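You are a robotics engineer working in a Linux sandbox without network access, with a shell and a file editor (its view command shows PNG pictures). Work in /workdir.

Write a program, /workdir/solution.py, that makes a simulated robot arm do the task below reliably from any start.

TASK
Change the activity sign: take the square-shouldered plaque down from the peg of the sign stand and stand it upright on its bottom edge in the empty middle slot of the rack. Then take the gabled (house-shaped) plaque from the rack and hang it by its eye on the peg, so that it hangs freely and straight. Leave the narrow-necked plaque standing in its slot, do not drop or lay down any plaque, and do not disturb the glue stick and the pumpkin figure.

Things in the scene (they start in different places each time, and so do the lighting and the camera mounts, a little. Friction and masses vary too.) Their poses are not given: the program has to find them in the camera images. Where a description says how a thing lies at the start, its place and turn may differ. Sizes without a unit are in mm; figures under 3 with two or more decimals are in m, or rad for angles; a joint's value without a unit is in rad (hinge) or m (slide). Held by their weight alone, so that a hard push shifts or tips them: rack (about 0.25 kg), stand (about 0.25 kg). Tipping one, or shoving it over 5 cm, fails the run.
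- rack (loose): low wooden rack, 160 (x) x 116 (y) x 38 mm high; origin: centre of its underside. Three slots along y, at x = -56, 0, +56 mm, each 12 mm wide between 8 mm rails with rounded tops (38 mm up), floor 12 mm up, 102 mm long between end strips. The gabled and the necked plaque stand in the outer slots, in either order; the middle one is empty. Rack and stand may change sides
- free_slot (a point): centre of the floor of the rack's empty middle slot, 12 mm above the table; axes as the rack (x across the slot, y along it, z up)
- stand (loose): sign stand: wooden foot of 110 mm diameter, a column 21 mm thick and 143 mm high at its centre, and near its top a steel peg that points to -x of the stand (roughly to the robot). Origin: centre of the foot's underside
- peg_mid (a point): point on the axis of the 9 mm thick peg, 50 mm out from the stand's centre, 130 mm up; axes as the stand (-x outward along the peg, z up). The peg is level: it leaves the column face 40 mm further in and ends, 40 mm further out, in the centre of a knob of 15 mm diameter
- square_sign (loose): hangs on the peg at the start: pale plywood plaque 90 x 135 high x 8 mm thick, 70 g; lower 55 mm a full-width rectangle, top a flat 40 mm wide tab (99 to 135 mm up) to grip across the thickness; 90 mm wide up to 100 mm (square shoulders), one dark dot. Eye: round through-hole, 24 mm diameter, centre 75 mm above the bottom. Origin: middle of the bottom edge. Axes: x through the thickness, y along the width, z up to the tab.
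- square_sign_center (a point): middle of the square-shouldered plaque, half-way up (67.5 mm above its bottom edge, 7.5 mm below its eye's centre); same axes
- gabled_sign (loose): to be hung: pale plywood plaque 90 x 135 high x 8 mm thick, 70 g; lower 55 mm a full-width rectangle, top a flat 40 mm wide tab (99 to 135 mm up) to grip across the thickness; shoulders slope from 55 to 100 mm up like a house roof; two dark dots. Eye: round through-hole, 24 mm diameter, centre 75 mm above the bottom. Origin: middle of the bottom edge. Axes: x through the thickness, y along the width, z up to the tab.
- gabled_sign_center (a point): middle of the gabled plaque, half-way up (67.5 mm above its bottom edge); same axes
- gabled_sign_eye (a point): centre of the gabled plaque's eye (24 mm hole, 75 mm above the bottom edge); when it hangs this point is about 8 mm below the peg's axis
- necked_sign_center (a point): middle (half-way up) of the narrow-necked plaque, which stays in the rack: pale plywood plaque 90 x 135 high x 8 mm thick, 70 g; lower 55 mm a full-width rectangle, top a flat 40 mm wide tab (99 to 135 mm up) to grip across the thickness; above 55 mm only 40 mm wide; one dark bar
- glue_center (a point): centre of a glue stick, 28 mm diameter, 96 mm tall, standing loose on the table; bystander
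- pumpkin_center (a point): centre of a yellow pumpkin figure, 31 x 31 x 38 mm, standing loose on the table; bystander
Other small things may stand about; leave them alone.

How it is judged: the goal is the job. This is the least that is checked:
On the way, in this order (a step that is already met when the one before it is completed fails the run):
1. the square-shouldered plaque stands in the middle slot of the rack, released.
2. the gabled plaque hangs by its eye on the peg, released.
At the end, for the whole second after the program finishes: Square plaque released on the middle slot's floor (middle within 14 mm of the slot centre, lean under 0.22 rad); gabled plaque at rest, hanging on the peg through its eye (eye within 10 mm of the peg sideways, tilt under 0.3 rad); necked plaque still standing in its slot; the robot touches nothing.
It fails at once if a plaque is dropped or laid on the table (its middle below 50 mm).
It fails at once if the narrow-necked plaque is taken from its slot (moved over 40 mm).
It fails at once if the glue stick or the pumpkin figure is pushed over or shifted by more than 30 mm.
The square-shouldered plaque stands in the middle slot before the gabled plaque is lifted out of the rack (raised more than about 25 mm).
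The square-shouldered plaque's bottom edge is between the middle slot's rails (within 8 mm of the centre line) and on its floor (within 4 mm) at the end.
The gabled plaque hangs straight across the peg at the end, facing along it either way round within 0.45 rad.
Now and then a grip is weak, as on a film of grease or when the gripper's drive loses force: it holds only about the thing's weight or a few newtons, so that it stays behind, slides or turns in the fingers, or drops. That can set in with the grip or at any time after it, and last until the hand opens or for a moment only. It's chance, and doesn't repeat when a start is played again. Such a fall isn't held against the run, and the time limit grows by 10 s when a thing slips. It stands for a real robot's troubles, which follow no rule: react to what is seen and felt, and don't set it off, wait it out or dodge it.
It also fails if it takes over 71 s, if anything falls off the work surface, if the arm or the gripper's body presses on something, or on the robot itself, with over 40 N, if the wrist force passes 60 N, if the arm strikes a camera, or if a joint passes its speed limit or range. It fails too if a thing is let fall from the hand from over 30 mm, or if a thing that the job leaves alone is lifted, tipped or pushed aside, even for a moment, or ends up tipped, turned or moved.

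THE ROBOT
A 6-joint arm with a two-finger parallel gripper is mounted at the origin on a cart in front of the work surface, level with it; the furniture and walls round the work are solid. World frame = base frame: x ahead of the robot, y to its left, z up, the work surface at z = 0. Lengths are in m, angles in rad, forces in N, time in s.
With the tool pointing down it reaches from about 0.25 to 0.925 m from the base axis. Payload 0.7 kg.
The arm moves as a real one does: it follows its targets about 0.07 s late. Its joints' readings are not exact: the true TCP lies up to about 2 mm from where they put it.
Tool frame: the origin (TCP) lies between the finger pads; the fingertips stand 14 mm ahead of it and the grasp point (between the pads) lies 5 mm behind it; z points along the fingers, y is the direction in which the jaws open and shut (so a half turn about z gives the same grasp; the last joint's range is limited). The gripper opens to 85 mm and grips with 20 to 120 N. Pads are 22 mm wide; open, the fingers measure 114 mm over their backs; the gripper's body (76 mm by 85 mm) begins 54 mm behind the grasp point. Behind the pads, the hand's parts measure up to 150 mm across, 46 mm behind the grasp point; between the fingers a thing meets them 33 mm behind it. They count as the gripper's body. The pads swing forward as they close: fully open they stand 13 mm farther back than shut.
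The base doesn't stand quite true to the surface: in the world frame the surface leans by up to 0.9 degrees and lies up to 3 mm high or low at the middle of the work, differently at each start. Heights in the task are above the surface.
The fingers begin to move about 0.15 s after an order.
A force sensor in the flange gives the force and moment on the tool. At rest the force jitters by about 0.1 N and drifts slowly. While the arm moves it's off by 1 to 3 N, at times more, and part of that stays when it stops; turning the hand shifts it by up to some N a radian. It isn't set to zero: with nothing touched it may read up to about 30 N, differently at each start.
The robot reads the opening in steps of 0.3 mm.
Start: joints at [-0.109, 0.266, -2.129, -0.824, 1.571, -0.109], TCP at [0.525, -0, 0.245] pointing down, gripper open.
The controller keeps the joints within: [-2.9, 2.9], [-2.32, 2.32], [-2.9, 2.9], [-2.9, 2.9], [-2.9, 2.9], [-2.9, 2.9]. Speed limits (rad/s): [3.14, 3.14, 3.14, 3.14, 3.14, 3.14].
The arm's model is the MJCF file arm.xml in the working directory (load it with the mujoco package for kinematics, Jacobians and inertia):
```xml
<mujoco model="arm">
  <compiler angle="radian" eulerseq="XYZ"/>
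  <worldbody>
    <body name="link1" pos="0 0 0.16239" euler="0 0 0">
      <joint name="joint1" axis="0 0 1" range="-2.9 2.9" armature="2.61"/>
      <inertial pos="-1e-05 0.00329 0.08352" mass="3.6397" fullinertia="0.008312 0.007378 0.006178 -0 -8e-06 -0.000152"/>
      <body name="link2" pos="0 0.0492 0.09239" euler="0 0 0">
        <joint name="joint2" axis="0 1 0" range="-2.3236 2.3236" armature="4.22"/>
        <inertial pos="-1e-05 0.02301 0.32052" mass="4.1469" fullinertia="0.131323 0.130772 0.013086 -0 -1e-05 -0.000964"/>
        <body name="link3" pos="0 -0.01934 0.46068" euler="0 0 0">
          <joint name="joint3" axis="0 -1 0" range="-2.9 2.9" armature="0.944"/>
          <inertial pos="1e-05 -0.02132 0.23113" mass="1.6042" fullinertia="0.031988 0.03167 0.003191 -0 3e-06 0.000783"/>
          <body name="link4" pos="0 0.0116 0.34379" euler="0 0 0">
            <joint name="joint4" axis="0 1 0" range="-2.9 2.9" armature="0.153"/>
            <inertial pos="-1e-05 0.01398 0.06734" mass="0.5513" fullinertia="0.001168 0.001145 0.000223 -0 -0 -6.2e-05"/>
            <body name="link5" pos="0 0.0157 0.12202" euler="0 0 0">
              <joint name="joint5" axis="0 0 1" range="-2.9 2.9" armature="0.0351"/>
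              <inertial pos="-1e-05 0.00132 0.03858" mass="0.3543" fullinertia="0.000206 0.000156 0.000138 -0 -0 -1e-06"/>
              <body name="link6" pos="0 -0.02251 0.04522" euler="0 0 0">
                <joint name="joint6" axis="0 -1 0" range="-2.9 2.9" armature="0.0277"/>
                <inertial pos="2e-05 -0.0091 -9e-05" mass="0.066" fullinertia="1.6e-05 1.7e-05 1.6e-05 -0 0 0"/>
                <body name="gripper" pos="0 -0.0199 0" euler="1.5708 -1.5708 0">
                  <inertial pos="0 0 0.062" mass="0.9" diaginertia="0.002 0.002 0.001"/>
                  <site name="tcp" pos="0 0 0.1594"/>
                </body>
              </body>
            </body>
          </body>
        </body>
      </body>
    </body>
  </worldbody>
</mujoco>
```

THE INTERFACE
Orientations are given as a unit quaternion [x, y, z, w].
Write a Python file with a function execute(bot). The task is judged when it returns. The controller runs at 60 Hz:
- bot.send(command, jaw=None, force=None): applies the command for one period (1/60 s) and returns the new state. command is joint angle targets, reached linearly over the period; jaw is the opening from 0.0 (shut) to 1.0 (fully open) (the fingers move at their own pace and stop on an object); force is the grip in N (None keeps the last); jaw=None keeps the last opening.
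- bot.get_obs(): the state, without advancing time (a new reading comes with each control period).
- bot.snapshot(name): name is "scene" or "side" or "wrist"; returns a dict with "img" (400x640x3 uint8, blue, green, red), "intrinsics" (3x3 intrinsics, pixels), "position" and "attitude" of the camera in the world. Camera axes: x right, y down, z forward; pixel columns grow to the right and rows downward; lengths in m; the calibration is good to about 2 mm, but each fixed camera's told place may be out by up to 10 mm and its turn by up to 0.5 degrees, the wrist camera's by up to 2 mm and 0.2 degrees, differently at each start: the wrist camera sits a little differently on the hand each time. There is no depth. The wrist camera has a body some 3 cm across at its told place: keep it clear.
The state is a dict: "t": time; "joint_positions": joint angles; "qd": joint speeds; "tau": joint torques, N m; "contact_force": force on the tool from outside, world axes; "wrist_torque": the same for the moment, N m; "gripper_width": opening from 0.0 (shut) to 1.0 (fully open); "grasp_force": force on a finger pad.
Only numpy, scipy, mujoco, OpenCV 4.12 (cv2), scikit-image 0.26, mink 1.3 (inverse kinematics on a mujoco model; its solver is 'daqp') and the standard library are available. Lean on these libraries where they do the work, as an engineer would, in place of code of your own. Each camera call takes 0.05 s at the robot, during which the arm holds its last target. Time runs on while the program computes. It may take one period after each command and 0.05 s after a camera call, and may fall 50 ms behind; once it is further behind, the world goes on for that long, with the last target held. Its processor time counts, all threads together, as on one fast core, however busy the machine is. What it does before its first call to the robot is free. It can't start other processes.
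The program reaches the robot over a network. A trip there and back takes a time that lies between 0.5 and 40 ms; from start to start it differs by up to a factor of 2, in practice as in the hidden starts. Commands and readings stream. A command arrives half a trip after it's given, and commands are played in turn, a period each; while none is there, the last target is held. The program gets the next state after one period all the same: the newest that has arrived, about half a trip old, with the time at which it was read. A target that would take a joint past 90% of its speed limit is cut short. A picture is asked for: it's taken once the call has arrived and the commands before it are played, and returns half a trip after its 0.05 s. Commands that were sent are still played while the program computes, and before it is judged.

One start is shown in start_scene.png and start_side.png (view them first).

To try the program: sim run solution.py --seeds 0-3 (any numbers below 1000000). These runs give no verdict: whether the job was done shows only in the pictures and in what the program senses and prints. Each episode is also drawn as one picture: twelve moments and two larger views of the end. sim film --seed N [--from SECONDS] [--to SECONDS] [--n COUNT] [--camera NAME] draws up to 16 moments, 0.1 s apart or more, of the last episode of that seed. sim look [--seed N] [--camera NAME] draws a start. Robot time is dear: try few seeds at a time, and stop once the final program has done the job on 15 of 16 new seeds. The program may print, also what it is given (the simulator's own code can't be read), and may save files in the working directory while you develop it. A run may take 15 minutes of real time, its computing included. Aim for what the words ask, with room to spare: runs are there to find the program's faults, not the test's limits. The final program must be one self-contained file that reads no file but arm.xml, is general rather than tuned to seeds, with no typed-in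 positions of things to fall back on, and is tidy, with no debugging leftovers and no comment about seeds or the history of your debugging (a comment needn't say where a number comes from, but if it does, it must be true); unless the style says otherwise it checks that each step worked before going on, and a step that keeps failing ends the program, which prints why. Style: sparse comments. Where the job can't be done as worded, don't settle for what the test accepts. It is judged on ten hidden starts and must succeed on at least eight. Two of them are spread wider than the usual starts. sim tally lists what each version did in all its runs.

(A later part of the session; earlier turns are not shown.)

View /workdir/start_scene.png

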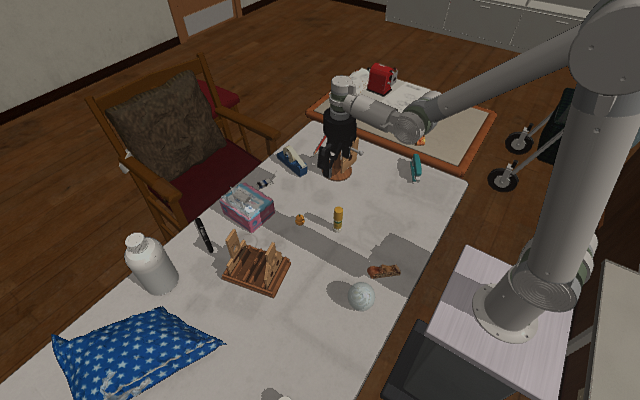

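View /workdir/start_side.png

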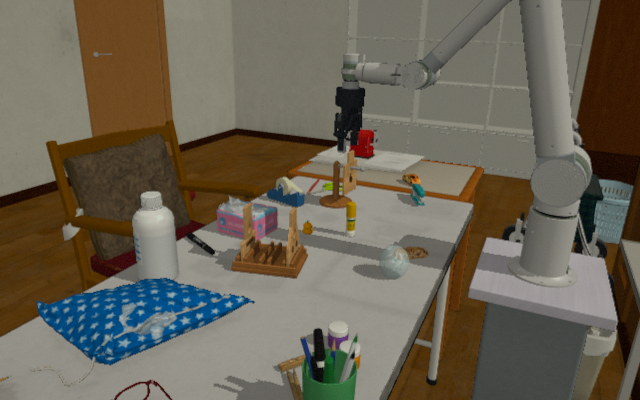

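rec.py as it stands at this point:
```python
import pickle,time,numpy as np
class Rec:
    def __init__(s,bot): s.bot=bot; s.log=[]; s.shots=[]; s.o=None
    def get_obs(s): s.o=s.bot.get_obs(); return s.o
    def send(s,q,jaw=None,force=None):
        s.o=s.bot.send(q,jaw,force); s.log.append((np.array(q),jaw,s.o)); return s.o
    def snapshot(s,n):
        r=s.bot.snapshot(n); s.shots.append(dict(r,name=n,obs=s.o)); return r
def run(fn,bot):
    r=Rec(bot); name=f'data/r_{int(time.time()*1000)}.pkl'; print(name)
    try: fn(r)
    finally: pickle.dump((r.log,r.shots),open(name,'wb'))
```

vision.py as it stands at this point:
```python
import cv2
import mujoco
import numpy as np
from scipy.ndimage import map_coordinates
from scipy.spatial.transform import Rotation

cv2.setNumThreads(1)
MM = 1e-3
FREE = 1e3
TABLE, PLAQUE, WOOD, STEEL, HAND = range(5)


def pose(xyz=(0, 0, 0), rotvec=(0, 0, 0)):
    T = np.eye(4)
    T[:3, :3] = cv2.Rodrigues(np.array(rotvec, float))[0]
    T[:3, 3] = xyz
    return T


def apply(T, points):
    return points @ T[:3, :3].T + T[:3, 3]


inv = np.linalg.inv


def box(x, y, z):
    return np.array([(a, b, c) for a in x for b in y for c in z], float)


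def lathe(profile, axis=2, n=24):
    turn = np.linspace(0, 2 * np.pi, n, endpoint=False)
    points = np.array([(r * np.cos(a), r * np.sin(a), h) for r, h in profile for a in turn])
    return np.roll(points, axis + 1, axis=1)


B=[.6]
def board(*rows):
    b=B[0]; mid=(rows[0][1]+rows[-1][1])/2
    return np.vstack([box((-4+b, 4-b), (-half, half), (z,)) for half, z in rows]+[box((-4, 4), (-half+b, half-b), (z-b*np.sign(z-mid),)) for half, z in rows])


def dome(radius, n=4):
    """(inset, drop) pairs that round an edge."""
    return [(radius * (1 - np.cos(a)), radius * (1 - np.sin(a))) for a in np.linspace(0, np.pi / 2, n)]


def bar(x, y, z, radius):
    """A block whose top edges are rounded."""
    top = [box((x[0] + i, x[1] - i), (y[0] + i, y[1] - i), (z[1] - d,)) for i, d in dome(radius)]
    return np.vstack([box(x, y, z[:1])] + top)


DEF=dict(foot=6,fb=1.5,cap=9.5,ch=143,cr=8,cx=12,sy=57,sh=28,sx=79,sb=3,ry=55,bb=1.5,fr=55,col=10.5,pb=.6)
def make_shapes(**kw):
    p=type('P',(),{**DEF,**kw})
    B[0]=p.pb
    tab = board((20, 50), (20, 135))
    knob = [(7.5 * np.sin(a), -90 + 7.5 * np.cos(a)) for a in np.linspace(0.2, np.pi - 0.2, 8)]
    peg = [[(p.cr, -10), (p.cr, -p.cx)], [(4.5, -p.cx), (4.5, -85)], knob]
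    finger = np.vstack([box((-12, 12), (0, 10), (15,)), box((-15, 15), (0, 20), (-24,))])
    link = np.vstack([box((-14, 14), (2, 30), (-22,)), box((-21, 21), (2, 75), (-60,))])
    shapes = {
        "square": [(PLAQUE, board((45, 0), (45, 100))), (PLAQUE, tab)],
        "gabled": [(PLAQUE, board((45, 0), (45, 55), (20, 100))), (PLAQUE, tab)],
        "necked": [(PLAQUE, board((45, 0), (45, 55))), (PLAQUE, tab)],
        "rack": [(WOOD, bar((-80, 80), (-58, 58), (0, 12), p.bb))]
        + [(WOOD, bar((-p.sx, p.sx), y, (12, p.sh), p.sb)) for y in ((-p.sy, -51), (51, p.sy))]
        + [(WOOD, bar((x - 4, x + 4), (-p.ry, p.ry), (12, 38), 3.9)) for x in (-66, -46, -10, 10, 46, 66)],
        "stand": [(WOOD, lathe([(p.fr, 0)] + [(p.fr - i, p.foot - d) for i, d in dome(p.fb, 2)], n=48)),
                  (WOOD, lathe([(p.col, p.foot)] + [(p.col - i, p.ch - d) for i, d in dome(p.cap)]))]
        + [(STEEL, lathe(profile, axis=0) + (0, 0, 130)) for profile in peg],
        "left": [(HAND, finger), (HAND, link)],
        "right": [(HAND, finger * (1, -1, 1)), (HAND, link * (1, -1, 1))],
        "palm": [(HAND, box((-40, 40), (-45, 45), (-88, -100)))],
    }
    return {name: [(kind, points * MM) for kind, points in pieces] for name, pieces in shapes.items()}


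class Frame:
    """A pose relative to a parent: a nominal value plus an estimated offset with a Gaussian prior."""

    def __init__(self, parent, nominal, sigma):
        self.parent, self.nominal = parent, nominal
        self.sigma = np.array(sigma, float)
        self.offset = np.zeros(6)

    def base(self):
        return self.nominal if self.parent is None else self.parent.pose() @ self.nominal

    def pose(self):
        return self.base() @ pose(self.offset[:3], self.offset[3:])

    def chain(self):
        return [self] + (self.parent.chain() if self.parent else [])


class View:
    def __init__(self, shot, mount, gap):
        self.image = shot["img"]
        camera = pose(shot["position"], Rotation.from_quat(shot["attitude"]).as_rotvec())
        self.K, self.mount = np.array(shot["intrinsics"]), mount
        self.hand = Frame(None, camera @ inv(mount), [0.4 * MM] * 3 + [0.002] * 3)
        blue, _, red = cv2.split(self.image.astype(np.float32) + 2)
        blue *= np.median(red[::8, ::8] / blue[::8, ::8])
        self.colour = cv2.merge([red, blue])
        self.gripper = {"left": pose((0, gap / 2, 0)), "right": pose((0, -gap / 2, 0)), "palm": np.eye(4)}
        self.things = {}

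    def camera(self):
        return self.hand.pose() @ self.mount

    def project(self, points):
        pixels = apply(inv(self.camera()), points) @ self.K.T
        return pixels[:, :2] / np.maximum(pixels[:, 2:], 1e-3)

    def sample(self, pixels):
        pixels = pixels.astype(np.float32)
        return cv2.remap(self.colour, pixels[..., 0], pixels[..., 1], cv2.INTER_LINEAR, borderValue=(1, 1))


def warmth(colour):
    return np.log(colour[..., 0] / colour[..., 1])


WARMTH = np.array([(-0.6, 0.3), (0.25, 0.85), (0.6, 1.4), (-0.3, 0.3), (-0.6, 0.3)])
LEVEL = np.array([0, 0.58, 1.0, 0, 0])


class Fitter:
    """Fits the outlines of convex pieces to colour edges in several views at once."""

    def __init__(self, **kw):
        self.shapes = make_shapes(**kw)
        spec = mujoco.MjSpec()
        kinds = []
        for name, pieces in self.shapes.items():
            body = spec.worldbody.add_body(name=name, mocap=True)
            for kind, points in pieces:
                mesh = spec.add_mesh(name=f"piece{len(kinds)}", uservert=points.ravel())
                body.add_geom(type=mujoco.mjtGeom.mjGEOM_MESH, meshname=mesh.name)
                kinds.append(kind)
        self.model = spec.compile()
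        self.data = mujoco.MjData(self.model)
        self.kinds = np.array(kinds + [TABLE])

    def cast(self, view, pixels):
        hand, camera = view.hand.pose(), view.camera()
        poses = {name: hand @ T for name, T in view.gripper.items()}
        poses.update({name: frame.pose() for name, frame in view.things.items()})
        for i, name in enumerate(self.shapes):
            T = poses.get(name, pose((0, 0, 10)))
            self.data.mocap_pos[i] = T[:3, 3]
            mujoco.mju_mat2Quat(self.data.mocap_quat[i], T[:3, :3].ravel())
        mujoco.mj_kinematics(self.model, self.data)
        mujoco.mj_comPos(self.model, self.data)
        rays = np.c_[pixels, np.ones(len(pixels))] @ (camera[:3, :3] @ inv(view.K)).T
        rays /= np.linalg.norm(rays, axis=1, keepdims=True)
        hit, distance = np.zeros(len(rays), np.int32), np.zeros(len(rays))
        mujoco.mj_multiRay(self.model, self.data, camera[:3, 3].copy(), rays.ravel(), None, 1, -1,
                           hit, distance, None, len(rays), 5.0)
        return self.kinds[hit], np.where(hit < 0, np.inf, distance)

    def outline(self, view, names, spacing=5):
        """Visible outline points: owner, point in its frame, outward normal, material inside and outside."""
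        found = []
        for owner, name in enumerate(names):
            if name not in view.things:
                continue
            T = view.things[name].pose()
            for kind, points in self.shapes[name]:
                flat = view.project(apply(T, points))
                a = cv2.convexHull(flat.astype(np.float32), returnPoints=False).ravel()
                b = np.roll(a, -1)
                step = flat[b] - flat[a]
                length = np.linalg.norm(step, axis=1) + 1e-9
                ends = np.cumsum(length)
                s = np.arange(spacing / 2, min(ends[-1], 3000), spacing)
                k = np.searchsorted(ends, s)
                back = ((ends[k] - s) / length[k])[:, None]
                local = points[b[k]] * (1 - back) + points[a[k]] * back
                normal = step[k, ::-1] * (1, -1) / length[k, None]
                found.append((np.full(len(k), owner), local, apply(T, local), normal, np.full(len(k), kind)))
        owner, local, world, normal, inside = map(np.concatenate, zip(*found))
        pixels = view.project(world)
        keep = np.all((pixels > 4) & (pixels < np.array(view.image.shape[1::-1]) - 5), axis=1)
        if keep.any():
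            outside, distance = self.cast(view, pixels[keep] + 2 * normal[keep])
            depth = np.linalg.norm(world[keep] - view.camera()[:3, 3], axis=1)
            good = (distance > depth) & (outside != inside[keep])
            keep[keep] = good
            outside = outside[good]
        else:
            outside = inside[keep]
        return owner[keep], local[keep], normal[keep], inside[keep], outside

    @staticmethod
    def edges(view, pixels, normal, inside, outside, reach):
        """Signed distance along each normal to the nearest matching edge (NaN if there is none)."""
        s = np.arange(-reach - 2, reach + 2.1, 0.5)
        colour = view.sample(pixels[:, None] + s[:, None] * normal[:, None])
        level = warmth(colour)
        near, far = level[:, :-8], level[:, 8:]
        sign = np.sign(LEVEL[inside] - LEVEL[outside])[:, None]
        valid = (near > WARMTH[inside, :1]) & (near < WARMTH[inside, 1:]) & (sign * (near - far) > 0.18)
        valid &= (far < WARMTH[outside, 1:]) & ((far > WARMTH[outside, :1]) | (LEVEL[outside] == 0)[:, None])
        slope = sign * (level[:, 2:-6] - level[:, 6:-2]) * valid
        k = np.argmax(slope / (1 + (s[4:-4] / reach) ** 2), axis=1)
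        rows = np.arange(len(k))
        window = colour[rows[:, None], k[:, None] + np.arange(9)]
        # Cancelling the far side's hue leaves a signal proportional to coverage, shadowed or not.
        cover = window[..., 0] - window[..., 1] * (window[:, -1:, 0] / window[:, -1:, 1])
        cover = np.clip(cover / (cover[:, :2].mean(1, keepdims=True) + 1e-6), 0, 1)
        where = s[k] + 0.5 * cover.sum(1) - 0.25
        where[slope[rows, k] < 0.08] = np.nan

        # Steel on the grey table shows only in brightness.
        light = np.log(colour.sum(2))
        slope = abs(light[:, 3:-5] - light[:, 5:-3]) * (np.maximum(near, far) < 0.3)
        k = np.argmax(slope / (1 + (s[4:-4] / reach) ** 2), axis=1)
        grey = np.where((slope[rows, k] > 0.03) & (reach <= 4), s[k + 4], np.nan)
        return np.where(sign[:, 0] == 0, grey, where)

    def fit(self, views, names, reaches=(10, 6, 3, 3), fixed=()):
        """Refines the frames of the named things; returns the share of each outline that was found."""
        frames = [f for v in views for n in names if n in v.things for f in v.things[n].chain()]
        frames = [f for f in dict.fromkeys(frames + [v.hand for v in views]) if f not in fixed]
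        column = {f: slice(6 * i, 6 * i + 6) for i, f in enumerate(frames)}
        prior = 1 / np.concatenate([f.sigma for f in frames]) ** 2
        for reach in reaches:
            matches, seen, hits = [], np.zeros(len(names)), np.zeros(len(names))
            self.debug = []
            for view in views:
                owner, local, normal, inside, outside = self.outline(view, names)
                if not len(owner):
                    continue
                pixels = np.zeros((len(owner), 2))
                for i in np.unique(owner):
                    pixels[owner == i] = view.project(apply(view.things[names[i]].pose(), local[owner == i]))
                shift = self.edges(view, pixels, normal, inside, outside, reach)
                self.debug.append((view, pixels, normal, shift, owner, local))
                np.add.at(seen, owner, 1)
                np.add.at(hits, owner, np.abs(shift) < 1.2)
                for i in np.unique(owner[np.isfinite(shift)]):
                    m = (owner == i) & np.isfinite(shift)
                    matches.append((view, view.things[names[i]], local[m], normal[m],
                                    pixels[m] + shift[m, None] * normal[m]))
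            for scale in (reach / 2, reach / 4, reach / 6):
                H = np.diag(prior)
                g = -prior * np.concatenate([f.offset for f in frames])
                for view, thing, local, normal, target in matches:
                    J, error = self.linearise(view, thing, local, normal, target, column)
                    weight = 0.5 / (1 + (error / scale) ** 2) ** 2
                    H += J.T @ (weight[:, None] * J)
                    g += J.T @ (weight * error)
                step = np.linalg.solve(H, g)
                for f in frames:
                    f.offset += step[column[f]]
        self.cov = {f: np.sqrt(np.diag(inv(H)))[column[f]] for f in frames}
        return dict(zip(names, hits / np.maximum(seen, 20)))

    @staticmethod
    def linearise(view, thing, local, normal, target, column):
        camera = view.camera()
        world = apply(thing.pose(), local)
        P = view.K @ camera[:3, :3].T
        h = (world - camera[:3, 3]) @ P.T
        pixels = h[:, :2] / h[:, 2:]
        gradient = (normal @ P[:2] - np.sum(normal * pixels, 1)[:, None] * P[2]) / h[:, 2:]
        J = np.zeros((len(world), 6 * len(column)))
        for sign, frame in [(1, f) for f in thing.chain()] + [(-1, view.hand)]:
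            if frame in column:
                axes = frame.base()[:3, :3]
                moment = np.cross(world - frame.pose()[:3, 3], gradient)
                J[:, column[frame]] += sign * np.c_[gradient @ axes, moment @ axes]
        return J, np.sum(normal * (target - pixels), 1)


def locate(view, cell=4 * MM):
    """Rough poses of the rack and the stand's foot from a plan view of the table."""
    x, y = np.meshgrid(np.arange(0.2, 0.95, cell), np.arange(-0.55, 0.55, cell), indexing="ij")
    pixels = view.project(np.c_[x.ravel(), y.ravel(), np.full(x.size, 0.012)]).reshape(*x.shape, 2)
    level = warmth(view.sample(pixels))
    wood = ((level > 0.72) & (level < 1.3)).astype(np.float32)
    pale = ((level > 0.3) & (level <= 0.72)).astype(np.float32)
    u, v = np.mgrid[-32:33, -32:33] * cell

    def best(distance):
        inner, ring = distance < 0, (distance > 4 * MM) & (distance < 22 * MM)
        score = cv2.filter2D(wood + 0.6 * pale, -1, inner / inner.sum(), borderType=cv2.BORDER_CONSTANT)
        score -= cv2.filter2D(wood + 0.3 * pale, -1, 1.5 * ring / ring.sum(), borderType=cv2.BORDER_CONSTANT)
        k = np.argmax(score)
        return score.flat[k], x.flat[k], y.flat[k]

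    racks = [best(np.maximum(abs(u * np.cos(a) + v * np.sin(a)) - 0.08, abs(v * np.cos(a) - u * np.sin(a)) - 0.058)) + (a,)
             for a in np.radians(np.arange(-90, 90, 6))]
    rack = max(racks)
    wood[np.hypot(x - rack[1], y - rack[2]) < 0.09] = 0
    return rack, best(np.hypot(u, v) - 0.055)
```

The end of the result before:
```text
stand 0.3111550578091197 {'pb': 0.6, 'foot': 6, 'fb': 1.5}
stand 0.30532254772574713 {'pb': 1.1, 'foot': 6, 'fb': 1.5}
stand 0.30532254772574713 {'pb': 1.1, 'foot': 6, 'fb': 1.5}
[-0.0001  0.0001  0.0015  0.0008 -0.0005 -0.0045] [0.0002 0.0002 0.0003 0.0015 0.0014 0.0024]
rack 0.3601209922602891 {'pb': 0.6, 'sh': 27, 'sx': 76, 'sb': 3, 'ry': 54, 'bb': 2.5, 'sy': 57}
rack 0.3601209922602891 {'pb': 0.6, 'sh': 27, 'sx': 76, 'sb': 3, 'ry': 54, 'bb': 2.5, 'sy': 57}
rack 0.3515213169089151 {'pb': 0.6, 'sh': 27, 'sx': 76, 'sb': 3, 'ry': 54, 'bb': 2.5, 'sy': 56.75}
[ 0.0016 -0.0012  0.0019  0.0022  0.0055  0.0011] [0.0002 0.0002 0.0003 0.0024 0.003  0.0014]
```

```bash
cd /workdir; cat > solution.py <<'E'
"""Change the activity sign: square plaque from the peg to the rack, gabled plaque from the rack to the peg.

Poses come from fitting outline models to wrist-camera pictures; a held plaque is tracked the same way.
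"""
from collections import deque

import cv2
import mujoco
import numpy as np
from numpy.linalg import inv, norm
from scipy.spatial.transform import Rotation

cv2.setNumThreads(1)

MM = 1e-3
DT = 1 / 60
STROKE = 85 * MM

FLOOR = 12 * MM
SLOT_PITCH = 56 * MM
PEG_HEIGHT = 130 * MM
EYE = 75 * MM
EYE_PLAY = 7.5 * MM
GRIP_HEIGHT = 113 * MM

# Heights of a held plaque's bottom edge, and its places along the peg.
THREADED = PEG_HEIGHT - EYE
CARRY = 185 * MM
PEG_REST, PEG_INNER, PEG_KNOB, PEG_CLEAR = -48 * MM, -72 * MM, -93 * MM, -111 * MM

GAP = 25 * MM
GRIP_FORCE, FIRM_FORCE = 60, 120
SLIP = 2 * MM
SEEN = 0.6
ATTEMPTS = 4

# Materials, and the range and usual value of their warmth, log(red / blue), relative to the table.
TABLE, PLAQUE, WOOD, STEEL, HAND = range(5)
WARMTH = np.array([(-0.6, 0.3), (0.25, 0.85), (0.6, 1.4), (-0.3, 0.3), (-0.6, 0.3)])
LEVEL = np.array([0, 0.58, 1.0, 0, 0])


class Failure(Exception):
    """The job cannot go on."""


class Retry(Exception):
    """A step went wrong but can be tried again."""


def pose(xyz=(0, 0, 0), rotvec=(0, 0, 0)):
    T = np.eye(4)
    T[:3, :3] = cv2.Rodrigues(np.array(rotvec, float))[0]
    T[:3, 3] = xyz
    return T


def apply(T, points):
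    return np.asarray(points) @ T[:3, :3].T + T[:3, 3]


def rotation_between(A, B):
    return Rotation.from_matrix(B[:3, :3] @ A[:3, :3].T).as_rotvec()


def camera_pose(shot):
    return pose(shot["position"], Rotation.from_quat(shot["attitude"]).as_rotvec())


def box(x, y, z):
    return np.array([(a, b, c) for a in x for b in y for c in z], float)


def fillet(radius, n=4):
    return [(radius * (1 - np.cos(a)), radius * (1 - np.sin(a))) for a in np.linspace(0, np.pi / 2, n)]


def bar(x, y, z, radius):
    top = [box((x[0] + i, x[1] - i), (y[0] + i, y[1] - i), (z[1] - d,)) for i, d in fillet(radius)]
    return np.vstack([box(x, y, z[:1])] + top)


def lathe(profile, axis=2, n=24):
    turn = np.linspace(0, 2 * np.pi, n, endpoint=False)
    points = np.array([(r * np.cos(a), r * np.sin(a), h) for r, h in profile for a in turn])
    return np.roll(points, axis + 1, axis=1)


def board(*rows, bevel=0.8):
    middle = (rows[0][1] + rows[-1][1]) / 2
    core = [box((bevel - 4, 4 - bevel), (-w, w), (z,)) for w, z in rows]
    faces = [box((-4, 4), (bevel - w, w - bevel), (z - bevel * np.sign(z - middle),)) for w, z in rows]
    return np.vstack(core + faces)


def make_shapes():
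    """Each thing as a list of convex pieces, (material, corner points); written in mm."""
    tab = (PLAQUE, board((20, 50), (20, 135)))
    knob = [(7.5 * np.sin(a), 7.5 * np.cos(a) - 90) for a in np.linspace(0.2, np.pi - 0.2, 8)]
    peg = [[(8, -10), (8, -12)], [(4.5, -12), (4.5, -85)], knob]
    finger = [np.vstack([box((-12, 12), (1, 10), (15,)), box((-13, 13), (1, 20), (-24,))]),
              np.vstack([box((-13, 13), (4, 30), (-22,)), box((-21, 21), (25, 75), (-60,))])]
    shapes = {
        "square": [(PLAQUE, board((45, 0), (45, 100))), tab],
        "gabled": [(PLAQUE, board((45, 0), (45, 55), (20, 100))), tab],
        "necked": [(PLAQUE, board((45, 0), (45, 55))), tab],
        "rack": [(WOOD, bar((-80, 80), (-58, 58), (0, 12), 2))]
        + [(WOOD, bar((-77, 77), y, (12, 27), 2.9)) for y in ((-57, -51), (51, 57))]
        + [(WOOD, bar((x - 4, x + 4), (-54, 54), (12, 38), 3.9)) for x in (-66, -46, -10, 10, 46, 66)],
        "stand": [(WOOD, lathe([(55, 0), (55, 4.5), (53.5, 6)], n=48)),
                  (WOOD, lathe([(10.5, 6)] + [(10.5 - i, 143 - d) for i, d in fillet(9.5)]))]
        + [(STEEL, lathe(profile, axis=0) + (0, 0, 130)) for profile in peg],
        "left finger": [(HAND, piece) for piece in finger],
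        "right finger": [(HAND, piece * (1, -1, 1)) for piece in finger],
        "palm": [(HAND, box((-38, 38), (-45, 45), (-88, -100)))],
    }
    return {name: [(kind, points * MM) for kind, points in pieces] for name, pieces in shapes.items()}


class Frame:
    """A pose in a parent frame: a nominal value and a fitted offset that has a Gaussian prior."""

    def __init__(self, parent, nominal, sigma_mm, sigma_rad, pivot=0.0):
        self.parent, self.nominal = parent, nominal
        self.sigma = np.r_[np.multiply(sigma_mm, MM), sigma_rad]
        self.pivot = np.array([0, 0, pivot])
        self.offset = np.zeros(6)

    def local(self):
        T = pose(rotvec=self.offset[3:])
        T[:3, 3] = self.offset[:3] + self.pivot - T[:3, :3] @ self.pivot
        return self.nominal @ T

    def origin(self):
        return self.parent.pose() if self.parent else np.eye(4)

    def pose(self):
        return self.origin() @ self.local()

    def chain(self):
        return [self] + (self.parent.chain() if self.parent else [])

    def renew(self, sigma_mm, sigma_rad):
        self.__init__(self.parent, self.local(), sigma_mm, sigma_rad, self.pivot[2])


class View:
    """One wrist picture and the things expected in it."""

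    def __init__(self, shot, mount, gap, things):
        self.K, self.mount, self.things = np.array(shot["intrinsics"]), mount, dict(things)
        self.hand = Frame(None, camera_pose(shot) @ inv(mount), [0.4] * 3, [0.002] * 3)
        self.gripper = {"left finger": pose((0, gap / 2, 0)), "right finger": pose((0, -gap / 2, 0)), "palm": pose()}
        blue, _, red = cv2.split(shot["img"].astype(np.float32) + 2)
        blue *= np.median(red[:260:8, ::8] / blue[:260:8, ::8])
        self.colour = cv2.merge([red, blue])

    def camera(self):
        return self.hand.pose() @ self.mount

    def project(self, points):
        pixels = apply(inv(self.camera()), points) @ self.K.T
        return pixels[..., :2] / np.maximum(pixels[..., 2:], MM)

    def sample(self, pixels):
        """Red and blue values, and warmth, at a 2-D array of pixel positions."""
        colour = cv2.remap(self.colour, pixels.astype(np.float32), None, cv2.INTER_LINEAR, borderValue=(1, 1))
        return colour, np.log(colour[..., 0] / colour[..., 1])

    def edges(self, pixels, normal, inside, outside, reach):
        """Distance along each normal to an edge between the given materials; NaN where there is none."""
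        s = np.arange(-reach - 2, reach + 2.1, 0.5)
        colour, warmth = self.sample(pixels[:, None] + s[:, None] * normal[:, None])
        near, far = warmth[:, :-8], warmth[:, 8:]
        rows, nearness = np.arange(len(pixels)), 1 / (1 + (s[4:-4] / reach) ** 2)
        sign = np.sign(LEVEL[inside] - LEVEL[outside])[:, None]
        valid = (near > WARMTH[inside, :1]) & (near < WARMTH[inside, 1:]) & (sign * (near - far) > 0.18)
        valid &= (far < WARMTH[outside, 1:]) & ((far > WARMTH[outside, :1]) | (LEVEL[outside, None] == 0))
        slope = sign * (warmth[:, 2:-6] - warmth[:, 6:-2]) * valid
        k = np.argmax(slope * nearness, axis=1)
        # With the far side's hue cancelled, what is left is proportional to coverage, shadowed or not.
        window = colour[rows[:, None], k[:, None] + np.arange(9)]
        cover = window[..., 0] - window[..., 1] * window[:, -1:, 0] / window[:, -1:, 1]
        cover = np.clip(cover / (cover[:, :2].mean(1, keepdims=True) + 1e-6), 0, 1)
        by_hue = np.where(slope[rows, k] > 0.08, s[k] + 0.5 * cover.sum(1) - 0.25, np.nan)
        # Steel on the grey table shows only in brightness.
        light = np.log(colour.sum(2))
        slope = abs(light[:, 3:-5] - light[:, 5:-3]) * (np.maximum(near, far) < 0.3)
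        k = np.argmax(slope * nearness, axis=1)
        by_light = np.where((slope[rows, k] > 0.03) & (reach <= 4), s[k + 4], np.nan)
        return np.where(sign[:, 0] == 0, by_light, by_hue)


class Fitter:
    """Fits the outlines of things to the edges in one or more views."""

    def __init__(self):
        self.shapes = make_shapes()
        spec, kinds = mujoco.MjSpec(), []
        for name, pieces in self.shapes.items():
            body = spec.worldbody.add_body(name=name, mocap=True)
            for kind, points in pieces:
                mesh = spec.add_mesh(name=f"piece{len(kinds)}", uservert=points.ravel())
                body.add_geom(type=mujoco.mjtGeom.mjGEOM_MESH, meshname=mesh.name)
                kinds.append(kind)
        self.model = spec.compile()
        self.data = mujoco.MjData(self.model)
        self.kinds = np.array(kinds + [TABLE])

    def arrange(self, view):
        poses = {name: view.hand.pose() @ T for name, T in view.gripper.items()}
        poses.update({name: frame.pose() for name, frame in view.things.items()})
        for i, name in enumerate(self.shapes):
            T = poses.get(name, pose((0, 0, 10)))
            self.data.mocap_pos[i] = T[:3, 3]
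            mujoco.mju_mat2Quat(self.data.mocap_quat[i], T[:3, :3].ravel())
        mujoco.mj_kinematics(self.model, self.data)
        mujoco.mj_comPos(self.model, self.data)

    def cast(self, view, pixels):
        camera = view.camera()
        rays = np.c_[pixels, np.ones(len(pixels))] @ (camera[:3, :3] @ inv(view.K)).T
        rays /= norm(rays, axis=1, keepdims=True)
        hit, distance = np.zeros(len(rays), np.int32), np.zeros(len(rays))
        mujoco.mj_multiRay(self.model, self.data, camera[:3, 3].copy(), rays.ravel(), None, True, -1,
                           hit, distance, None, len(rays), 5.0)
        return self.kinds[hit], np.where(hit < 0, np.inf, distance)

    def match(self, view, name, reach, spacing=4):
        """Visible outline points of a thing (in its own frame), their normals, pixels and edge distances."""
        T, parts = view.things[name].pose(), []
        for kind, points in self.shapes[name]:
            flat = view.project(apply(T, points))
            a = cv2.convexHull(flat.astype(np.float32), returnPoints=False).ravel()
            b = np.roll(a, -1)
            step = flat[b] - flat[a]
            length = norm(step, axis=1) + 1e-9
            ends = np.cumsum(length)
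            s = np.arange(spacing / 2, min(ends[-1], 3000), spacing)
            k = np.searchsorted(ends, s)
            back = ((ends[k] - s) / length[k])[:, None]
            parts.append((points[b[k]] * (1 - back) + points[a[k]] * back,
                          step[k, ::-1] * (1, -1) / length[k, None], np.full(len(k), kind)))
        local, normal, inside = map(np.concatenate, zip(*parts))
        world = apply(T, local)
        pixels = view.project(world)
        outside, distance = self.cast(view, pixels + 2 * normal)
        keep = np.all((pixels > 4) & (pixels < np.array(view.colour.shape[1::-1]) - 5), axis=1)
        keep &= (outside != inside) & (distance > norm(world - view.camera()[:3, 3], axis=1))
        local, normal, pixels, inside, outside = (x[keep] for x in (local, normal, pixels, inside, outside))
        shift = view.edges(pixels, normal, inside, outside, reach) if keep.any() else np.zeros(0)
        return local, normal, pixels, shift

    def fit(self, views, names, reaches=(10, 6, 3, 3)):
        """Refines the named things' frames; returns the share of each outline that lies on an edge."""
        frames = [f for view in views for name in names for f in view.things[name].chain()]
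        frames = list(dict.fromkeys(frames + [view.hand for view in views]))
        columns = {f: slice(6 * i, 6 * i + 6) for i, f in enumerate(frames)}
        prior = np.concatenate([f.sigma for f in frames]) ** -2
        for reach in reaches:
            matches, shifts = [], {name: [] for name in names}
            for view in views:
                self.arrange(view)
                for name in names:
                    local, normal, pixels, shift = self.match(view, name, reach)
                    shifts[name].extend(shift)
                    m = np.isfinite(shift)
                    matches.append((view, view.things[name], local[m], normal[m], (pixels + shift[:, None] * normal)[m]))
            for scale in (reach, reach / 2, reach / 4):
                H, g = np.diag(prior), -prior * np.concatenate([f.offset for f in frames])
                for match in matches:
                    J, error = self.linearise(*match, columns)
                    weight = 0.5 / (1 + (error / scale) ** 2) ** 2
                    H += J.T @ (weight[:, None] * J)
                    g += J.T @ (weight * error)
                step = np.linalg.solve(H, g)
                for f in frames:
                    f.offset += step[columns[f]]
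        return {name: np.sum(np.abs(s) < 1.2) / max(len(s), 30) for name, s in shifts.items()}

    @staticmethod
    def linearise(view, thing, local, normal, target, columns):
        camera, world = view.camera(), apply(thing.pose(), local)
        P = view.K @ camera[:3, :3].T
        h = (world - camera[:3, 3]) @ P.T
        pixels = h[:, :2] / h[:, 2:]
        gradient = (normal @ P[:2] - np.sum(normal * pixels, 1)[:, None] * P[2]) / h[:, 2:]
        J = np.zeros((len(world), 6 * len(columns)))
        for sign, frame in [(1, f) for f in thing.chain()] + [(-1, view.hand)]:
            axes = (frame.origin() @ frame.nominal)[:3, :3]
            moment = np.cross(world - apply(frame.pose(), frame.pivot), gradient)
            J[:, columns[frame]] += sign * np.c_[gradient @ axes, moment @ axes]
        return J, np.sum(normal * (target - pixels), 1)


def find_footprints(view, cell=4 * MM):
    """Rough poses of the rack and of the stand's foot, by template search in a plan view of the table."""
    x, y = np.mgrid[0.2:0.95:cell, -0.55:0.55:cell]
    _, warmth = view.sample(view.project(np.dstack([x, y, np.full(x.shape, FLOOR)])))
    wood = ((warmth > 0.72) & (warmth < 1.3)).astype(np.float32)
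    pale = ((warmth > 0.3) & (warmth <= 0.72)).astype(np.float32)
    u, v = np.mgrid[-32:33, -32:33] * cell

    def best(distance, yaw=0.0):
        inner, ring = distance < 0, (distance > 4 * MM) & (distance < 22 * MM)
        score = cv2.filter2D(wood + 0.6 * pale, -1, inner / inner.sum(), borderType=cv2.BORDER_CONSTANT)
        score -= cv2.filter2D(wood + 0.3 * pale, -1, 1.5 * ring / ring.sum(), borderType=cv2.BORDER_CONSTANT)
        k = np.argmax(score)
        return score.flat[k], x.flat[k], y.flat[k], yaw

    rack = max(best(np.maximum(abs(u * np.cos(a) + v * np.sin(a)) - 0.08, abs(v * np.cos(a) - u * np.sin(a)) - 0.058), a)
               for a in np.radians(np.arange(-90, 90, 7.5)))
    wood[np.hypot(x - rack[1], y - rack[2]) < 0.09] = 0
    foot = best(np.hypot(u, v) - 0.055)
    return [pose((px, py, 0), (0, 0, yaw)) for _, px, py, yaw in (rack, foot)]


class Arm:
    """Smooth tool moves, with an outer position loop against the joints' stiction."""

    LAG_STEPS = 5

    def __init__(self, bot):
        self.bot = bot
        self.model = mujoco.MjModel.from_xml_path("arm.xml")
        self.data = mujoco.MjData(self.model)
        self.state = bot.get_obs()
        self.q = np.array(self.state["joint_positions"])
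        self.recent = deque([self.q] * self.LAG_STEPS, self.LAG_STEPS)
        self.trim = np.zeros(6)
        self.jaw, self.grip_force = 1.0, GRIP_FORCE

    def forward(self, q):
        self.data.qpos[:] = q
        mujoco.mj_kinematics(self.model, self.data)
        T = np.eye(4)
        T[:3, :3], T[:3, 3] = self.data.site_xmat[0].reshape(3, 3), self.data.site_xpos[0]
        return T

    def solve(self, T, q):
        J = np.zeros((6, 6))
        for _ in range(40):
            now = self.forward(q)
            error = np.r_[T[:3, 3] - now[:3, 3], rotation_between(now, T)]
            if abs(error).max() < 2e-5:
                q = (q + np.pi) % (2 * np.pi) - np.pi
                return q if np.all(abs(q) < self.model.jnt_range[:, 1] - 0.05) else None
            mujoco.mj_comPos(self.model, self.data)
            mujoco.mj_jacSite(self.model, self.data, J[:3], J[3:], 0)
            step = np.linalg.solve(J, error)
            q = q + step / max(1, abs(step).max() / 0.4)
        return None

    def hand(self):
        return self.forward(self.state["joint_positions"])

    def target(self):
        return self.forward(self.q)

    def gap(self):
        return self.state["gripper_width"] * STROKE

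    def step(self, q):
        error = np.clip(self.recent[0] - self.state["joint_positions"], -0.006, 0.006)
        self.trim += 0.35 * (error - self.trim)
        self.q = q
        self.recent.append(q)
        self.state = self.bot.send(q + self.trim, self.jaw, self.grip_force)

    def hold(self, seconds):
        for _ in range(round(seconds / DT)):
            self.step(self.q)

    def settle(self, tolerance):
        self.hold(0.1)
        for _ in range(30):
            if abs(np.array(self.state["qd"])).max() < 0.02 and norm((self.hand() - self.target())[:3, 3]) < tolerance:
                return
            self.step(self.q)

    def move(self, goal, speed=0.4, accel=1.5, straight=True, force_limit=15, tolerance=2 * MM):
        """Moves the tool at the given mean speed; stops and returns False if the force changes too much."""
        start = self.target()
        shift, turn = goal[:3, 3] - start[:3, 3], rotation_between(start, goal)
        knots = np.linspace(0, 1, 2 + (int(norm(shift) / 0.01 + norm(turn) / 0.1) if straight else 0))
        path = [self.q]
        for s in knots[1:]:
            T = pose(rotvec=turn * s) @ start
            T[:3, 3] = start[:3, 3] + shift * s
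            path.append(self.solve(T, path[-1]))
            if path[-1] is None:
                raise Failure(f"{np.round(goal[:3, 3], 3)} is out of reach")
        sweep = abs(np.diff(path, axis=0)).max() * (len(knots) - 1)
        n = int(max(norm(shift) / speed, np.sqrt(5.8 * norm(shift) / accel), sweep / 1.2, 0.2) / DT)
        s = np.arange(1, n + 1) / n
        s = s ** 3 * (10 - 15 * s + 6 * s * s)
        unloaded = force = np.array(self.state["contact_force"])
        for q in np.transpose([np.interp(s, knots, joint) for joint in np.transpose(path)]):
            self.step(q)
            force = (force + self.state["contact_force"]) / 2
            if norm(force - unloaded) > force_limit + 8 * norm(turn):
                self.q = np.array(self.state["joint_positions"])
                self.recent.extend([self.q] * self.LAG_STEPS)
                self.hold(0.15)
                return False
        self.settle(tolerance)
        return True

    def go(self, goal, **options):
        if not self.move(goal, **options):
            raise Failure("the hand ran into something")

    def open(self, gap=GAP):
        self.jaw = gap / STROKE
        for _ in range(90):
            self.step(self.q)
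            if abs(self.gap() - gap) < 2 * MM:
                return self.hold(0.05)
        raise Failure("the fingers do not open")

    def close(self):
        self.jaw, self.grip_force = 0.0, GRIP_FORCE
        for _ in range(50):
            self.step(self.q)
            if self.state["grasp_force"] > GRIP_FORCE / 2:
                break
        self.hold(0.15)


class Job:
    def __init__(self, bot):
        self.bot, self.fitter = bot, Fitter()
        self.arm = Arm(bot)
        self.mount = inv(self.arm.hand()) @ camera_pose(bot.snapshot("wrist"))
        self.things = {}  # frames of the rack, the stand and the plaques at rest
        self.places = {}  # where each plaque rests or was taken from: "peg", or its slot's x in the rack
        self.surveys = {}  # views of a fixture taken since it was last touched
        self.grasp = pose((0, 0, GRIP_HEIGHT), np.pi * np.sqrt([0.5, 0.5, 0]))  # hand in a plaque's frame
        self.held = self.in_hand = None
        self.accel = 1.5

    def run(self):
        self.find_fixtures()
        self.relocate("square", 0.0)
        self.relocate("gabled", "peg")

    # Perception

    def look(self):
        return View(self.bot.snapshot("wrist"), self.mount, self.arm.gap(), self.things)

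    def expect(self, name, place, along=0.0):
        self.places[name] = place
        if place == "peg":
            nominal = pose((along or PEG_REST, 0, THREADED - EYE_PLAY))
            self.things[name] = Frame(self.things["stand"], nominal, (20, 1.5, 0.5), (0.05, 0.05, 0.2), EYE)
        else:
            self.things[name] = Frame(self.things["rack"], pose((place, along, FLOOR)), (2, 6, 0.3), (0.003, 0.08, 0.03))

    def fixture(self, place):
        return "stand" if place == "peg" else "rack"

    def group(self, fixture):
        return [name for name, frame in self.things.items() if self.things[fixture] in frame.chain()]

    def choose(self, views, fixture, guesses, reaches):
        """Keeps the best-fitting guess, given as the fixture's pose and its plaques' (name, place, along)."""
        results = []
        for T, plaques in guesses:
            self.things[fixture] = Frame(None, T, (30, 30, 3), (0.008, 0.008, 1))
            for plaque in plaques:
                self.expect(*plaque)
            for view in views:
                view.things, view.hand.offset = dict(self.things), np.zeros(6)
            scores = self.fitter.fit(views, self.group(fixture), reaches)
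            results.append((sum(scores.values()), scores, dict(self.things), dict(self.places)))
        _, scores, self.things, self.places = max(results, key=lambda result: result[0])
        for view in views:
            view.things = dict(self.things)
        return scores

    def rack_orders(self, T):
        return [(T, [("gabled", x), ("necked", -x)]) for x in (-SLOT_PITCH, SLOT_PITCH)]

    def find_fixtures(self):
        self.arm.jaw = GAP / STROKE
        start = self.arm.target()
        for shift in ((0.05, 0, 0.17), (0.13, 0.08, 0.22), (0.0, -0.08, 0.22)):
            self.arm.go(pose(shift) @ start)
            self.things, views = {}, [self.look()]
            rack, foot = find_footprints(views[0])
            guesses = [(foot @ pose(rotvec=(0, 0, yaw)), [("square", "peg")]) for yaw in np.arange(-1, 1.1, 0.25)]
            scores = self.choose(views, "stand", guesses, (14, 10, 6, 3))
            self.choose_grasp_side(rack)
            scores.update(self.choose(views, "rack", self.rack_orders(rack), (10, 6, 3, 3)))
            if min(scores[name] for name in ("rack", "stand", "square")) > 0.45:
                return
        raise Failure("the rack and the stand were not found")

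    def choose_grasp_side(self, rack):
        """Picks the half turns of the grasp and of the rack's frame that suit the last joint."""
        def wrist(T):
            q = self.arm.solve(T @ pose((0, 0, CARRY)) @ grasp, self.arm.q)
            return 9 if q is None else q[5]

        options = []
        for grasp in (self.grasp, pose(rotvec=(0, 0, np.pi)) @ self.grasp):
            for flipped in (rack.copy(), rack @ pose(rotvec=(0, 0, np.pi))):
                a, b = wrist(self.things["stand"].pose()), wrist(flipped)
                extreme = max(abs(a), abs(b))
                options.append((abs(a - b) + 0.3 * extreme + 20 * max(0, extreme - 2.45), grasp, flipped))
        _, self.grasp, rack[:] = min(options, key=lambda option: option[0])

    def survey(self, fixture):
        """Measures a fixture and its plaques from two sides."""
        if fixture in self.surveys:
            return self.surveys[fixture][1]
        frame, goals = self.things[fixture], []
        for x, z in ((-0.15, 0.135), (0.03, 0.135)) if fixture == "stand" else ((-0.12, 0.115), (0.1, 0.115)):
            T = frame.pose() @ pose((x, 0, z)) @ self.grasp @ pose((-0.04, 0, 0))
            T[:2, 3] *= max(1, 0.3 / norm(T[:2, 3]))
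            goals.append(T)
        goals.sort(key=lambda T: norm((T - self.arm.target())[:3, 3]))
        views = []
        for T in goals:
            self.arm.go(T, straight=False, accel=2.5)
            views.append(self.look())
        frame.renew((10, 10, 3), (0.008, 0.008, 0.3))
        if fixture == "rack":
            others = [(name, 0.0) for name, place in self.places.items() if place == 0.0 and name in self.things]
            self.choose(views, "rack", [(T, p + others) for T, p in self.rack_orders(frame.pose())], (16, 10, 5, 3))
        scores = self.fitter.fit(views, self.group(fixture), (14, 8, 4, 3) if fixture == "stand" else (3,))
        if scores[fixture] < SEEN:
            raise Failure(f"the {fixture} is not where it was")
        self.surveys[fixture] = views, scores
        return scores

    def rests(self, name, place):
        if self.places[name] != place or self.survey(self.fixture(place))[name] < SEEN:
            return False
        offset = abs(self.things[name].offset)
        if place == "peg":
            return offset[1] < 5 * MM and offset[2] < 3 * MM and max(offset[3:5]) < 0.15 and offset[5] < 0.3
        return offset[0] < 4 * MM and offset[1] < 9 * MM and offset[2] < 3 * MM and offset[4] < 0.2

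    def check_grip(self, fixture=None, first=False):
        """Remeasures the held plaque, and a fixture below it; returns whether the plaque has kept its place."""
        view, name, before = self.look(), self.held, self.in_hand
        if self.arm.gap() < 4 * MM:
            raise Retry(f"the {name} plaque is not in the hand")
        prior = ((2, 1, 1), (0.01, 0.005, 0.005)) if first else ((0.15, 8, 12), (0.15, 0.002, 0.002))
        best = 0, None
        for drop, turn in [(0, 0)] + [(d, t) for d in (0, 0.012, 0.024) for t in (0, -0.2, 0.2) if d or t]:
            frame = view.things[name] = Frame(view.hand, before, *prior, GRIP_HEIGHT)
            frame.offset[[2, 3]] = -drop, turn
            score = self.fitter.fit([view], [name], (5, 3, 3) if first else (20, 10, 5, 3, 3))[name]
            best = max(best, (score, frame), key=lambda result: result[0])
            if score > 0.8 or first:
                break
        if best[0] < SEEN:
            raise Retry(f"the {name} plaque is not seen in the hand")
        view.things[name] = best[1]
        self.in_hand = best[1].local()
        if fixture:
            self.things[fixture].renew((3, 3, 1), (0.002, 0.002, 0.03))
            view.hand.sigma /= 10
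            if self.fitter.fit([view], self.group(fixture))[fixture] < 0.5:
                raise Retry(f"the {fixture} is not where it was")
        moved = norm(apply(self.in_hand, (0, 0, EYE)) - apply(before, (0, 0, EYE)))
        steady = first or moved < SLIP
        if not steady or self.arm.state["grasp_force"] < GRIP_FORCE / 3:
            print(f"weak grip on the {name} plaque: it moved {moved / MM:.1f} mm")
            self.arm.grip_force, self.accel = FIRM_FORCE, 0.6
            return False
        return True

    # Manipulation

    def carry_to(self, fixture, xyz, **options):
        return self.arm.move(self.things[fixture].pose() @ pose(xyz) @ inv(self.in_hand), accel=self.accel, **options)

    def held_in(self, fixture):
        return (inv(self.things[fixture].pose()) @ self.arm.hand() @ self.in_hand)[:3, 3]

    def grip(self, name):
        fixture = self.fixture(self.places[name])
        self.survey(fixture)
        views, _ = self.surveys.pop(fixture)
        self.arm.go(self.things[name].pose() @ pose((0, 0, 0.06)) @ self.grasp)
        views.append(self.look())
        views[-1].hand.sigma /= 10
        if self.fitter.fit(views, self.group(fixture), (4, 3))[name] < SEEN:
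            raise Failure(f"the {name} plaque is not where it was")
        goal = self.things[name].pose() @ self.grasp
        if not self.arm.move(goal, speed=0.08, force_limit=6, tolerance=0.7 * MM):
            self.release()
            raise Retry(f"the fingers struck the {name} plaque")
        self.arm.close()
        self.held, self.in_hand = name, inv(self.arm.hand()) @ self.things.pop(name).pose()
        self.accel = 1.5
        return self.check_grip(first=True)

    def release(self, place=None):
        if self.held:
            along = self.held_in(self.fixture(place))[0 if place == "peg" else 1]
            self.expect(self.held, place, along)
            self.surveys.pop(self.fixture(place), None)
        self.held = None
        self.arm.open()
        self.arm.go(self.arm.target() @ pose((0, 0, -0.075)))

    def take_from_peg(self, name):
        steady = self.grip(name)
        start = self.held_in("stand")[0]
        for x, speed in ((start, 0.02), (min(start, PEG_INNER), 0.04)):
            steady = steady and self.carry_to("stand", (x, 0, THREADED), speed=speed, force_limit=5, tolerance=0.6 * MM)
            steady = steady and self.check_grip()
        if not (steady and self.carry_to("stand", (PEG_CLEAR, 0, THREADED), speed=0.04, force_limit=4)):
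            self.leave_on_peg()
            raise Retry(f"the {name} plaque did not come off the peg")
        self.check_grip("stand")
        self.carry_to("stand", (PEG_CLEAR, 0, CARRY))

    def leave_on_peg(self):
        x, _, z = self.held_in("stand")
        self.carry_to("stand", (PEG_REST, 0, max(z, THREADED - 4 * MM)), speed=0.05, force_limit=5)
        self.carry_to("stand", (PEG_REST, 0, THREADED - EYE_PLAY + MM), speed=0.02, force_limit=3)
        self.release("peg")

    def take_from_slot(self, name):
        steady = self.grip(name)
        slot, y = self.places[name], self.held_in("rack")[1]
        steady = steady and self.carry_to("rack", (slot, y, FLOOR + 12 * MM), speed=0.03, force_limit=6)
        if not (steady and self.check_grip()):
            self.seat(slot, y)
            raise Retry(f"the {name} plaque stayed behind")
        self.carry_to("rack", (slot, y, CARRY), speed=0.2)

    def seat(self, slot, y=0.0):
        self.carry_to("rack", (slot, y, FLOOR - 2.5 * MM), speed=0.008, force_limit=2.5)
        self.release(slot)

    def put_in_slot(self, slot):
        self.check_grip()
        self.carry_to("rack", (slot, 0, CARRY), straight=False)
        self.check_grip("rack")
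        for _ in range(ATTEMPTS):
            self.carry_to("rack", (slot, 0, 0.052), speed=0.2)
            self.check_grip("rack")
            self.carry_to("rack", (slot, 0, 0.046), speed=0.03, tolerance=0.6 * MM)
            self.carry_to("rack", (slot, 0, FLOOR + 3 * MM), speed=0.035, force_limit=4)
            self.check_grip()
            if self.held_in("rack")[2] < FLOOR + 7 * MM:
                return self.seat(slot)
        raise Failure(f"the {self.held} plaque does not go into its slot")

    def put_on_peg(self):
        self.check_grip()
        self.carry_to("stand", (PEG_CLEAR - 0.003, 0, CARRY), straight=False)
        self.check_grip("stand")
        for _ in range(ATTEMPTS):
            self.carry_to("stand", (PEG_CLEAR - 0.003, 0, THREADED), speed=0.2)
            if not self.check_grip("stand"):
                continue
            self.carry_to("stand", (PEG_CLEAR + 0.006, 0, THREADED), speed=0.03, tolerance=0.6 * MM)
            stand = self.things["stand"].pose()
            clear = self.carry_to("stand", (PEG_KNOB, 0, THREADED), speed=0.025, force_limit=3)
            clear = self.check_grip("stand") and clear
            column = (0, 0, PEG_HEIGHT)
            if clear and norm(apply(stand, column) - apply(self.things["stand"].pose(), column)) < 2.5 * MM:
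                self.carry_to("stand", (PEG_INNER, 0, THREADED), speed=0.035, force_limit=4)
                self.check_grip()
                return self.leave_on_peg()
        raise Failure(f"the {self.held} plaque does not go onto the peg")

    def relocate(self, name, place):
        for _ in range(ATTEMPTS):
            try:
                if self.places[name] == "peg":
                    self.take_from_peg(name)
                else:
                    self.take_from_slot(name)
                if place == "peg":
                    self.put_on_peg()
                else:
                    self.put_in_slot(place)
            except Retry as reason:
                print(reason)
                if self.held:
                    raise Failure("lost")
            if self.rests(name, place):
                return
        raise Failure(f"the {name} plaque could not be put in its place")


def execute(bot):
    try:
        Job(bot).run()
        print("done")
    except Failure as reason:
        print(f"stopped: {reason}")
E
cat > dev.py <<'E'
import sys; sys.path.insert(0,'/workdir')
import rec,solution as S,numpy as np
np.set_printoptions(precision=1,suppress=True,linewidth=200)
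LOG=[]
def wrap(n):
    f=getattr(S.Job,n)
    def g(self,*a,**k):
        r=f(self,*a,**k); t=self.arm.state['t']
        if n=='check_grip':
            d=self.grasp@self.in_hand; e=S.apply(d,(0,0,.075))-(0,0,.075)
            LOG.append(f"{t:5.1f} grip {a} {r} eye{e*1e3} rot{S.rotation_between(np.eye(4),d)*1e3} {last[0]} pad {self.arm.state['grasp_force']:.0f}"+(f" fix{self.things[a[0]].offset*1e3}" if a else ''))
        else:
            LOG.append(f"{t:5.1f} {n} {a} {last[0]} "+' '.join(f"{m}{self.things[m].offset*1e3}" for m in (self.group(a[0]) if a else self.things)))
        return r
    setattr(S.Job,n,g)
last=[None]; ff=S.Fitter.fit
def fit(self,*a,**k):
    r=ff(self,*a,**k); last[0]={k[:3]:round(float(v),2) for k,v in r.items()}; return r
S.Fitter.fit=fit
for n in('check_grip','survey','find_fixtures'): wrap(n)
def execute(bot):
    try: rec.run(S.execute,bot)
    finally: print('\n'.join(LOG))
E
sim run dev.py --seeds 1-2
```

```text
seed 1: ran (29.41 s, 0.33 s of it while the program computed)
  peaks (forces smoothed over 0.04 s; joint_speed as a share of its limit): {'wrist_N': 5.6, 'joint_speed': 0.7}
  printed:
    data/r_1799217879549.pkl
    done
      1.0 find_fixtures () {'rac': 0.71, 'gab': 0.32, 'nec': 0.83} stand[   1.     6.9   -3.7    0.8    6.1 -550.2] square[-10.5  -0.   -0.    1.2   7.6  -2.7] rack[-1.4  1.5 -2.8 -3.   1.7  3.5] gabled[ 0.7 -0.9  0.  -0.   7.   9.7] necked[-1.5  1.9  0.  -0.1 21.   3.7]
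      3.9 survey ('stand',) {'sta': 0.94, 'squ': 0.96} stand[ 3.6 -1.6  2.6 -2.4  0.1 -9.7] square[-11.5  -0.1  -0.2  -0.    4.4   0.6]
      6.1 grip () True eye[0.6 0.6 0. ] rot[-1.2  1.   2.4] {'squ': 0.84} pad 59
      6.6 grip () True eye[ 0.6  0.8 -0.3] rot[-4.   1.1  2.6] {'squ': 0.83} pad 59
      7.1 grip () True eye[ 0.6  0.8 -0.3] rot[-4.3  1.2  2.9] {'squ': 0.92} pad 59
      8.2 grip ('stand',) True eye[ 0.6  0.9 -0.6] rot[-6.   1.5  2.8] {'sta': 0.98} pad 59 fix[ 0.8  0.1  0.1  0.2 -1.1  1.6]
      9.0 grip () True eye[ 0.6  1.  -0.6] rot[-6.   1.6  2.7] {'squ': 0.93} pad 59
     10.5 grip ('rack',) True eye[ 0.6  0.7 -0.5] rot[-8.7  1.8  2.8] {'rac': 0.86, 'gab': 0.89, 'nec': 0.71} pad 59 fix[ 2.7  1.7 -0.3  0.2  0.  -3.9]
     11.4 grip ('rack',) True eye[ 0.6  0.8 -0.6] rot[-8.5  2.2  3. ] {'rac': 0.87, 'gab': 0.93, 'nec': 0.76} pad 59 fix[0.4 0.9 0.3 0.1 0.4 1.1]
     13.2 grip () True eye[ 0.7  0.8 -0.5] rot[-6.2  2.1  3.1] {'squ': 0.85} pad 59
     16.3 survey ('rack',) {'rac': 0.84, 'gab': 0.84, 'nec': 0.77, 'squ': 0.61} rack[-0.2 -0.7 -0.   1.7  5.4  2.3] gabled[-0.2 -2.3  0.1  0.6  7.5 -0.9] necked[ 0.2  1.7  0.  -0.4 -2.7 -0.6] square[ 0.2 -0.4 -0.1 -0.2 -1.3 -5.2]
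     16.3 survey ('rack',) {'rac': 0.84, 'gab': 0.84, 'nec': 0.77, 'squ': 0.61} rack[-0.2 -0.7 -0.   1.7  5.4  2.3] gabled[-0.2 -2.3  0.1  0.6  7.5 -0.9] necked[ 0.2  1.7  0.  -0.4 -2.7 -0.6] square[ 0.2 -0.4 -0.1 -0.2 -1.3 -5.2]
     18.7 grip () True eye[ 0.7 -0.4  0.1] rot[-1.1  0.4  0.4] {'gab': 0.73} pad 59
     19.2 grip () True eye[ 0.7 -0.1  0.4] rot[-0.4  0.1  0.6] {'gab': 0.67} pad 59
     20.2 grip () True eye[ 0.8  0.7 -0.7] rot[-5.8  0.1  0.6] {'gab': 0.93} pad 59
     21.7 grip ('stand',) True eye[ 0.8  0.9 -0.9] rot[-6.   0.1  0.6] {'sta': 0.95} pad 59 fix[ 0.2 -0.5 -0.5  0.3 -0.2 -4.9]
     22.5 grip ('stand',) True eye[ 0.8  0.9 -0.9] rot[-6.1  0.3  0.7] {'sta': 0.97} pad 59 fix[-0.2  0.5  0.6  0.  -0.5  3.7]
     24.0 grip ('stand',) True eye[ 0.8  0.9 -0.9] rot[-6.4  0.4  0.8] {'sta': 0.97} pad 59 fix[-0.3  0.1  0.1  0.1  0.1  1.4]
     24.7 grip () True eye[ 0.8  0.9 -0.9] rot[-5.8  0.4  0.9] {'gab': 0.89} pad 59
     28.1 survey ('stand',) {'sta': 0.91, 'gab': 0.95} stand[-0.8 -0.6  0.  -1.6  1.6 -1.2] gabled[ 1.1 -0.8 -0.1 24.7  4.7  4.2]
seed 2: stopped at 7.32 s: joint 6 passed its speed limit (7.32 s, 0.23 s of it while the program computed)
  peaks (forces smoothed over 0.04 s; joint_speed as a share of its limit): {'wrist_N': 7.14, 'joint_speed': 1.27}
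  printed:
    data/r_1799217879546.pkl
    weak grip on the square plaque: it moved 8.3 mm
      1.0 find_fixtures () {'rac': 0.89, 'gab': 0.93, 'nec': 0.98} stand[  0.9  -3.1  -3.2  -3.7  -0.1 -26.2] square[ 4.7  0.3 -0.  -6.7  0.9 -6.6] rack[-1.3  3.  -5.  -1.5  0.6 13. ] gabled[ 0.6  1.1 -0.   0.1  0.7  2.3] necked[ 0.3 -0.4 -0.   0.  -3.6 -0.5]
      3.7 survey ('stand',) {'sta': 0.99, 'squ': 0.98} stand[ 4.1  2.  -2.4  7.5 -4.7  4. ] square[ 4.4  0.1 -0.4  2.9  4.4 -3.9]
      5.8 grip () True eye[ 0.8 -0.2 -0.6] rot[-0.3  0.7 -1.8] {'squ': 0.99} pad 59
      6.5 grip () False eye[ 0.9 -0.7 -8.9] rot[-12.7  -0.3  -2.3] {'squ': 0.97} pad 4
seed 1 drawn, picture: /workdir/pics/film_4_1.png
seed 2 drawn, picture: /workdir/pics/film_4_2.png
2 run
```

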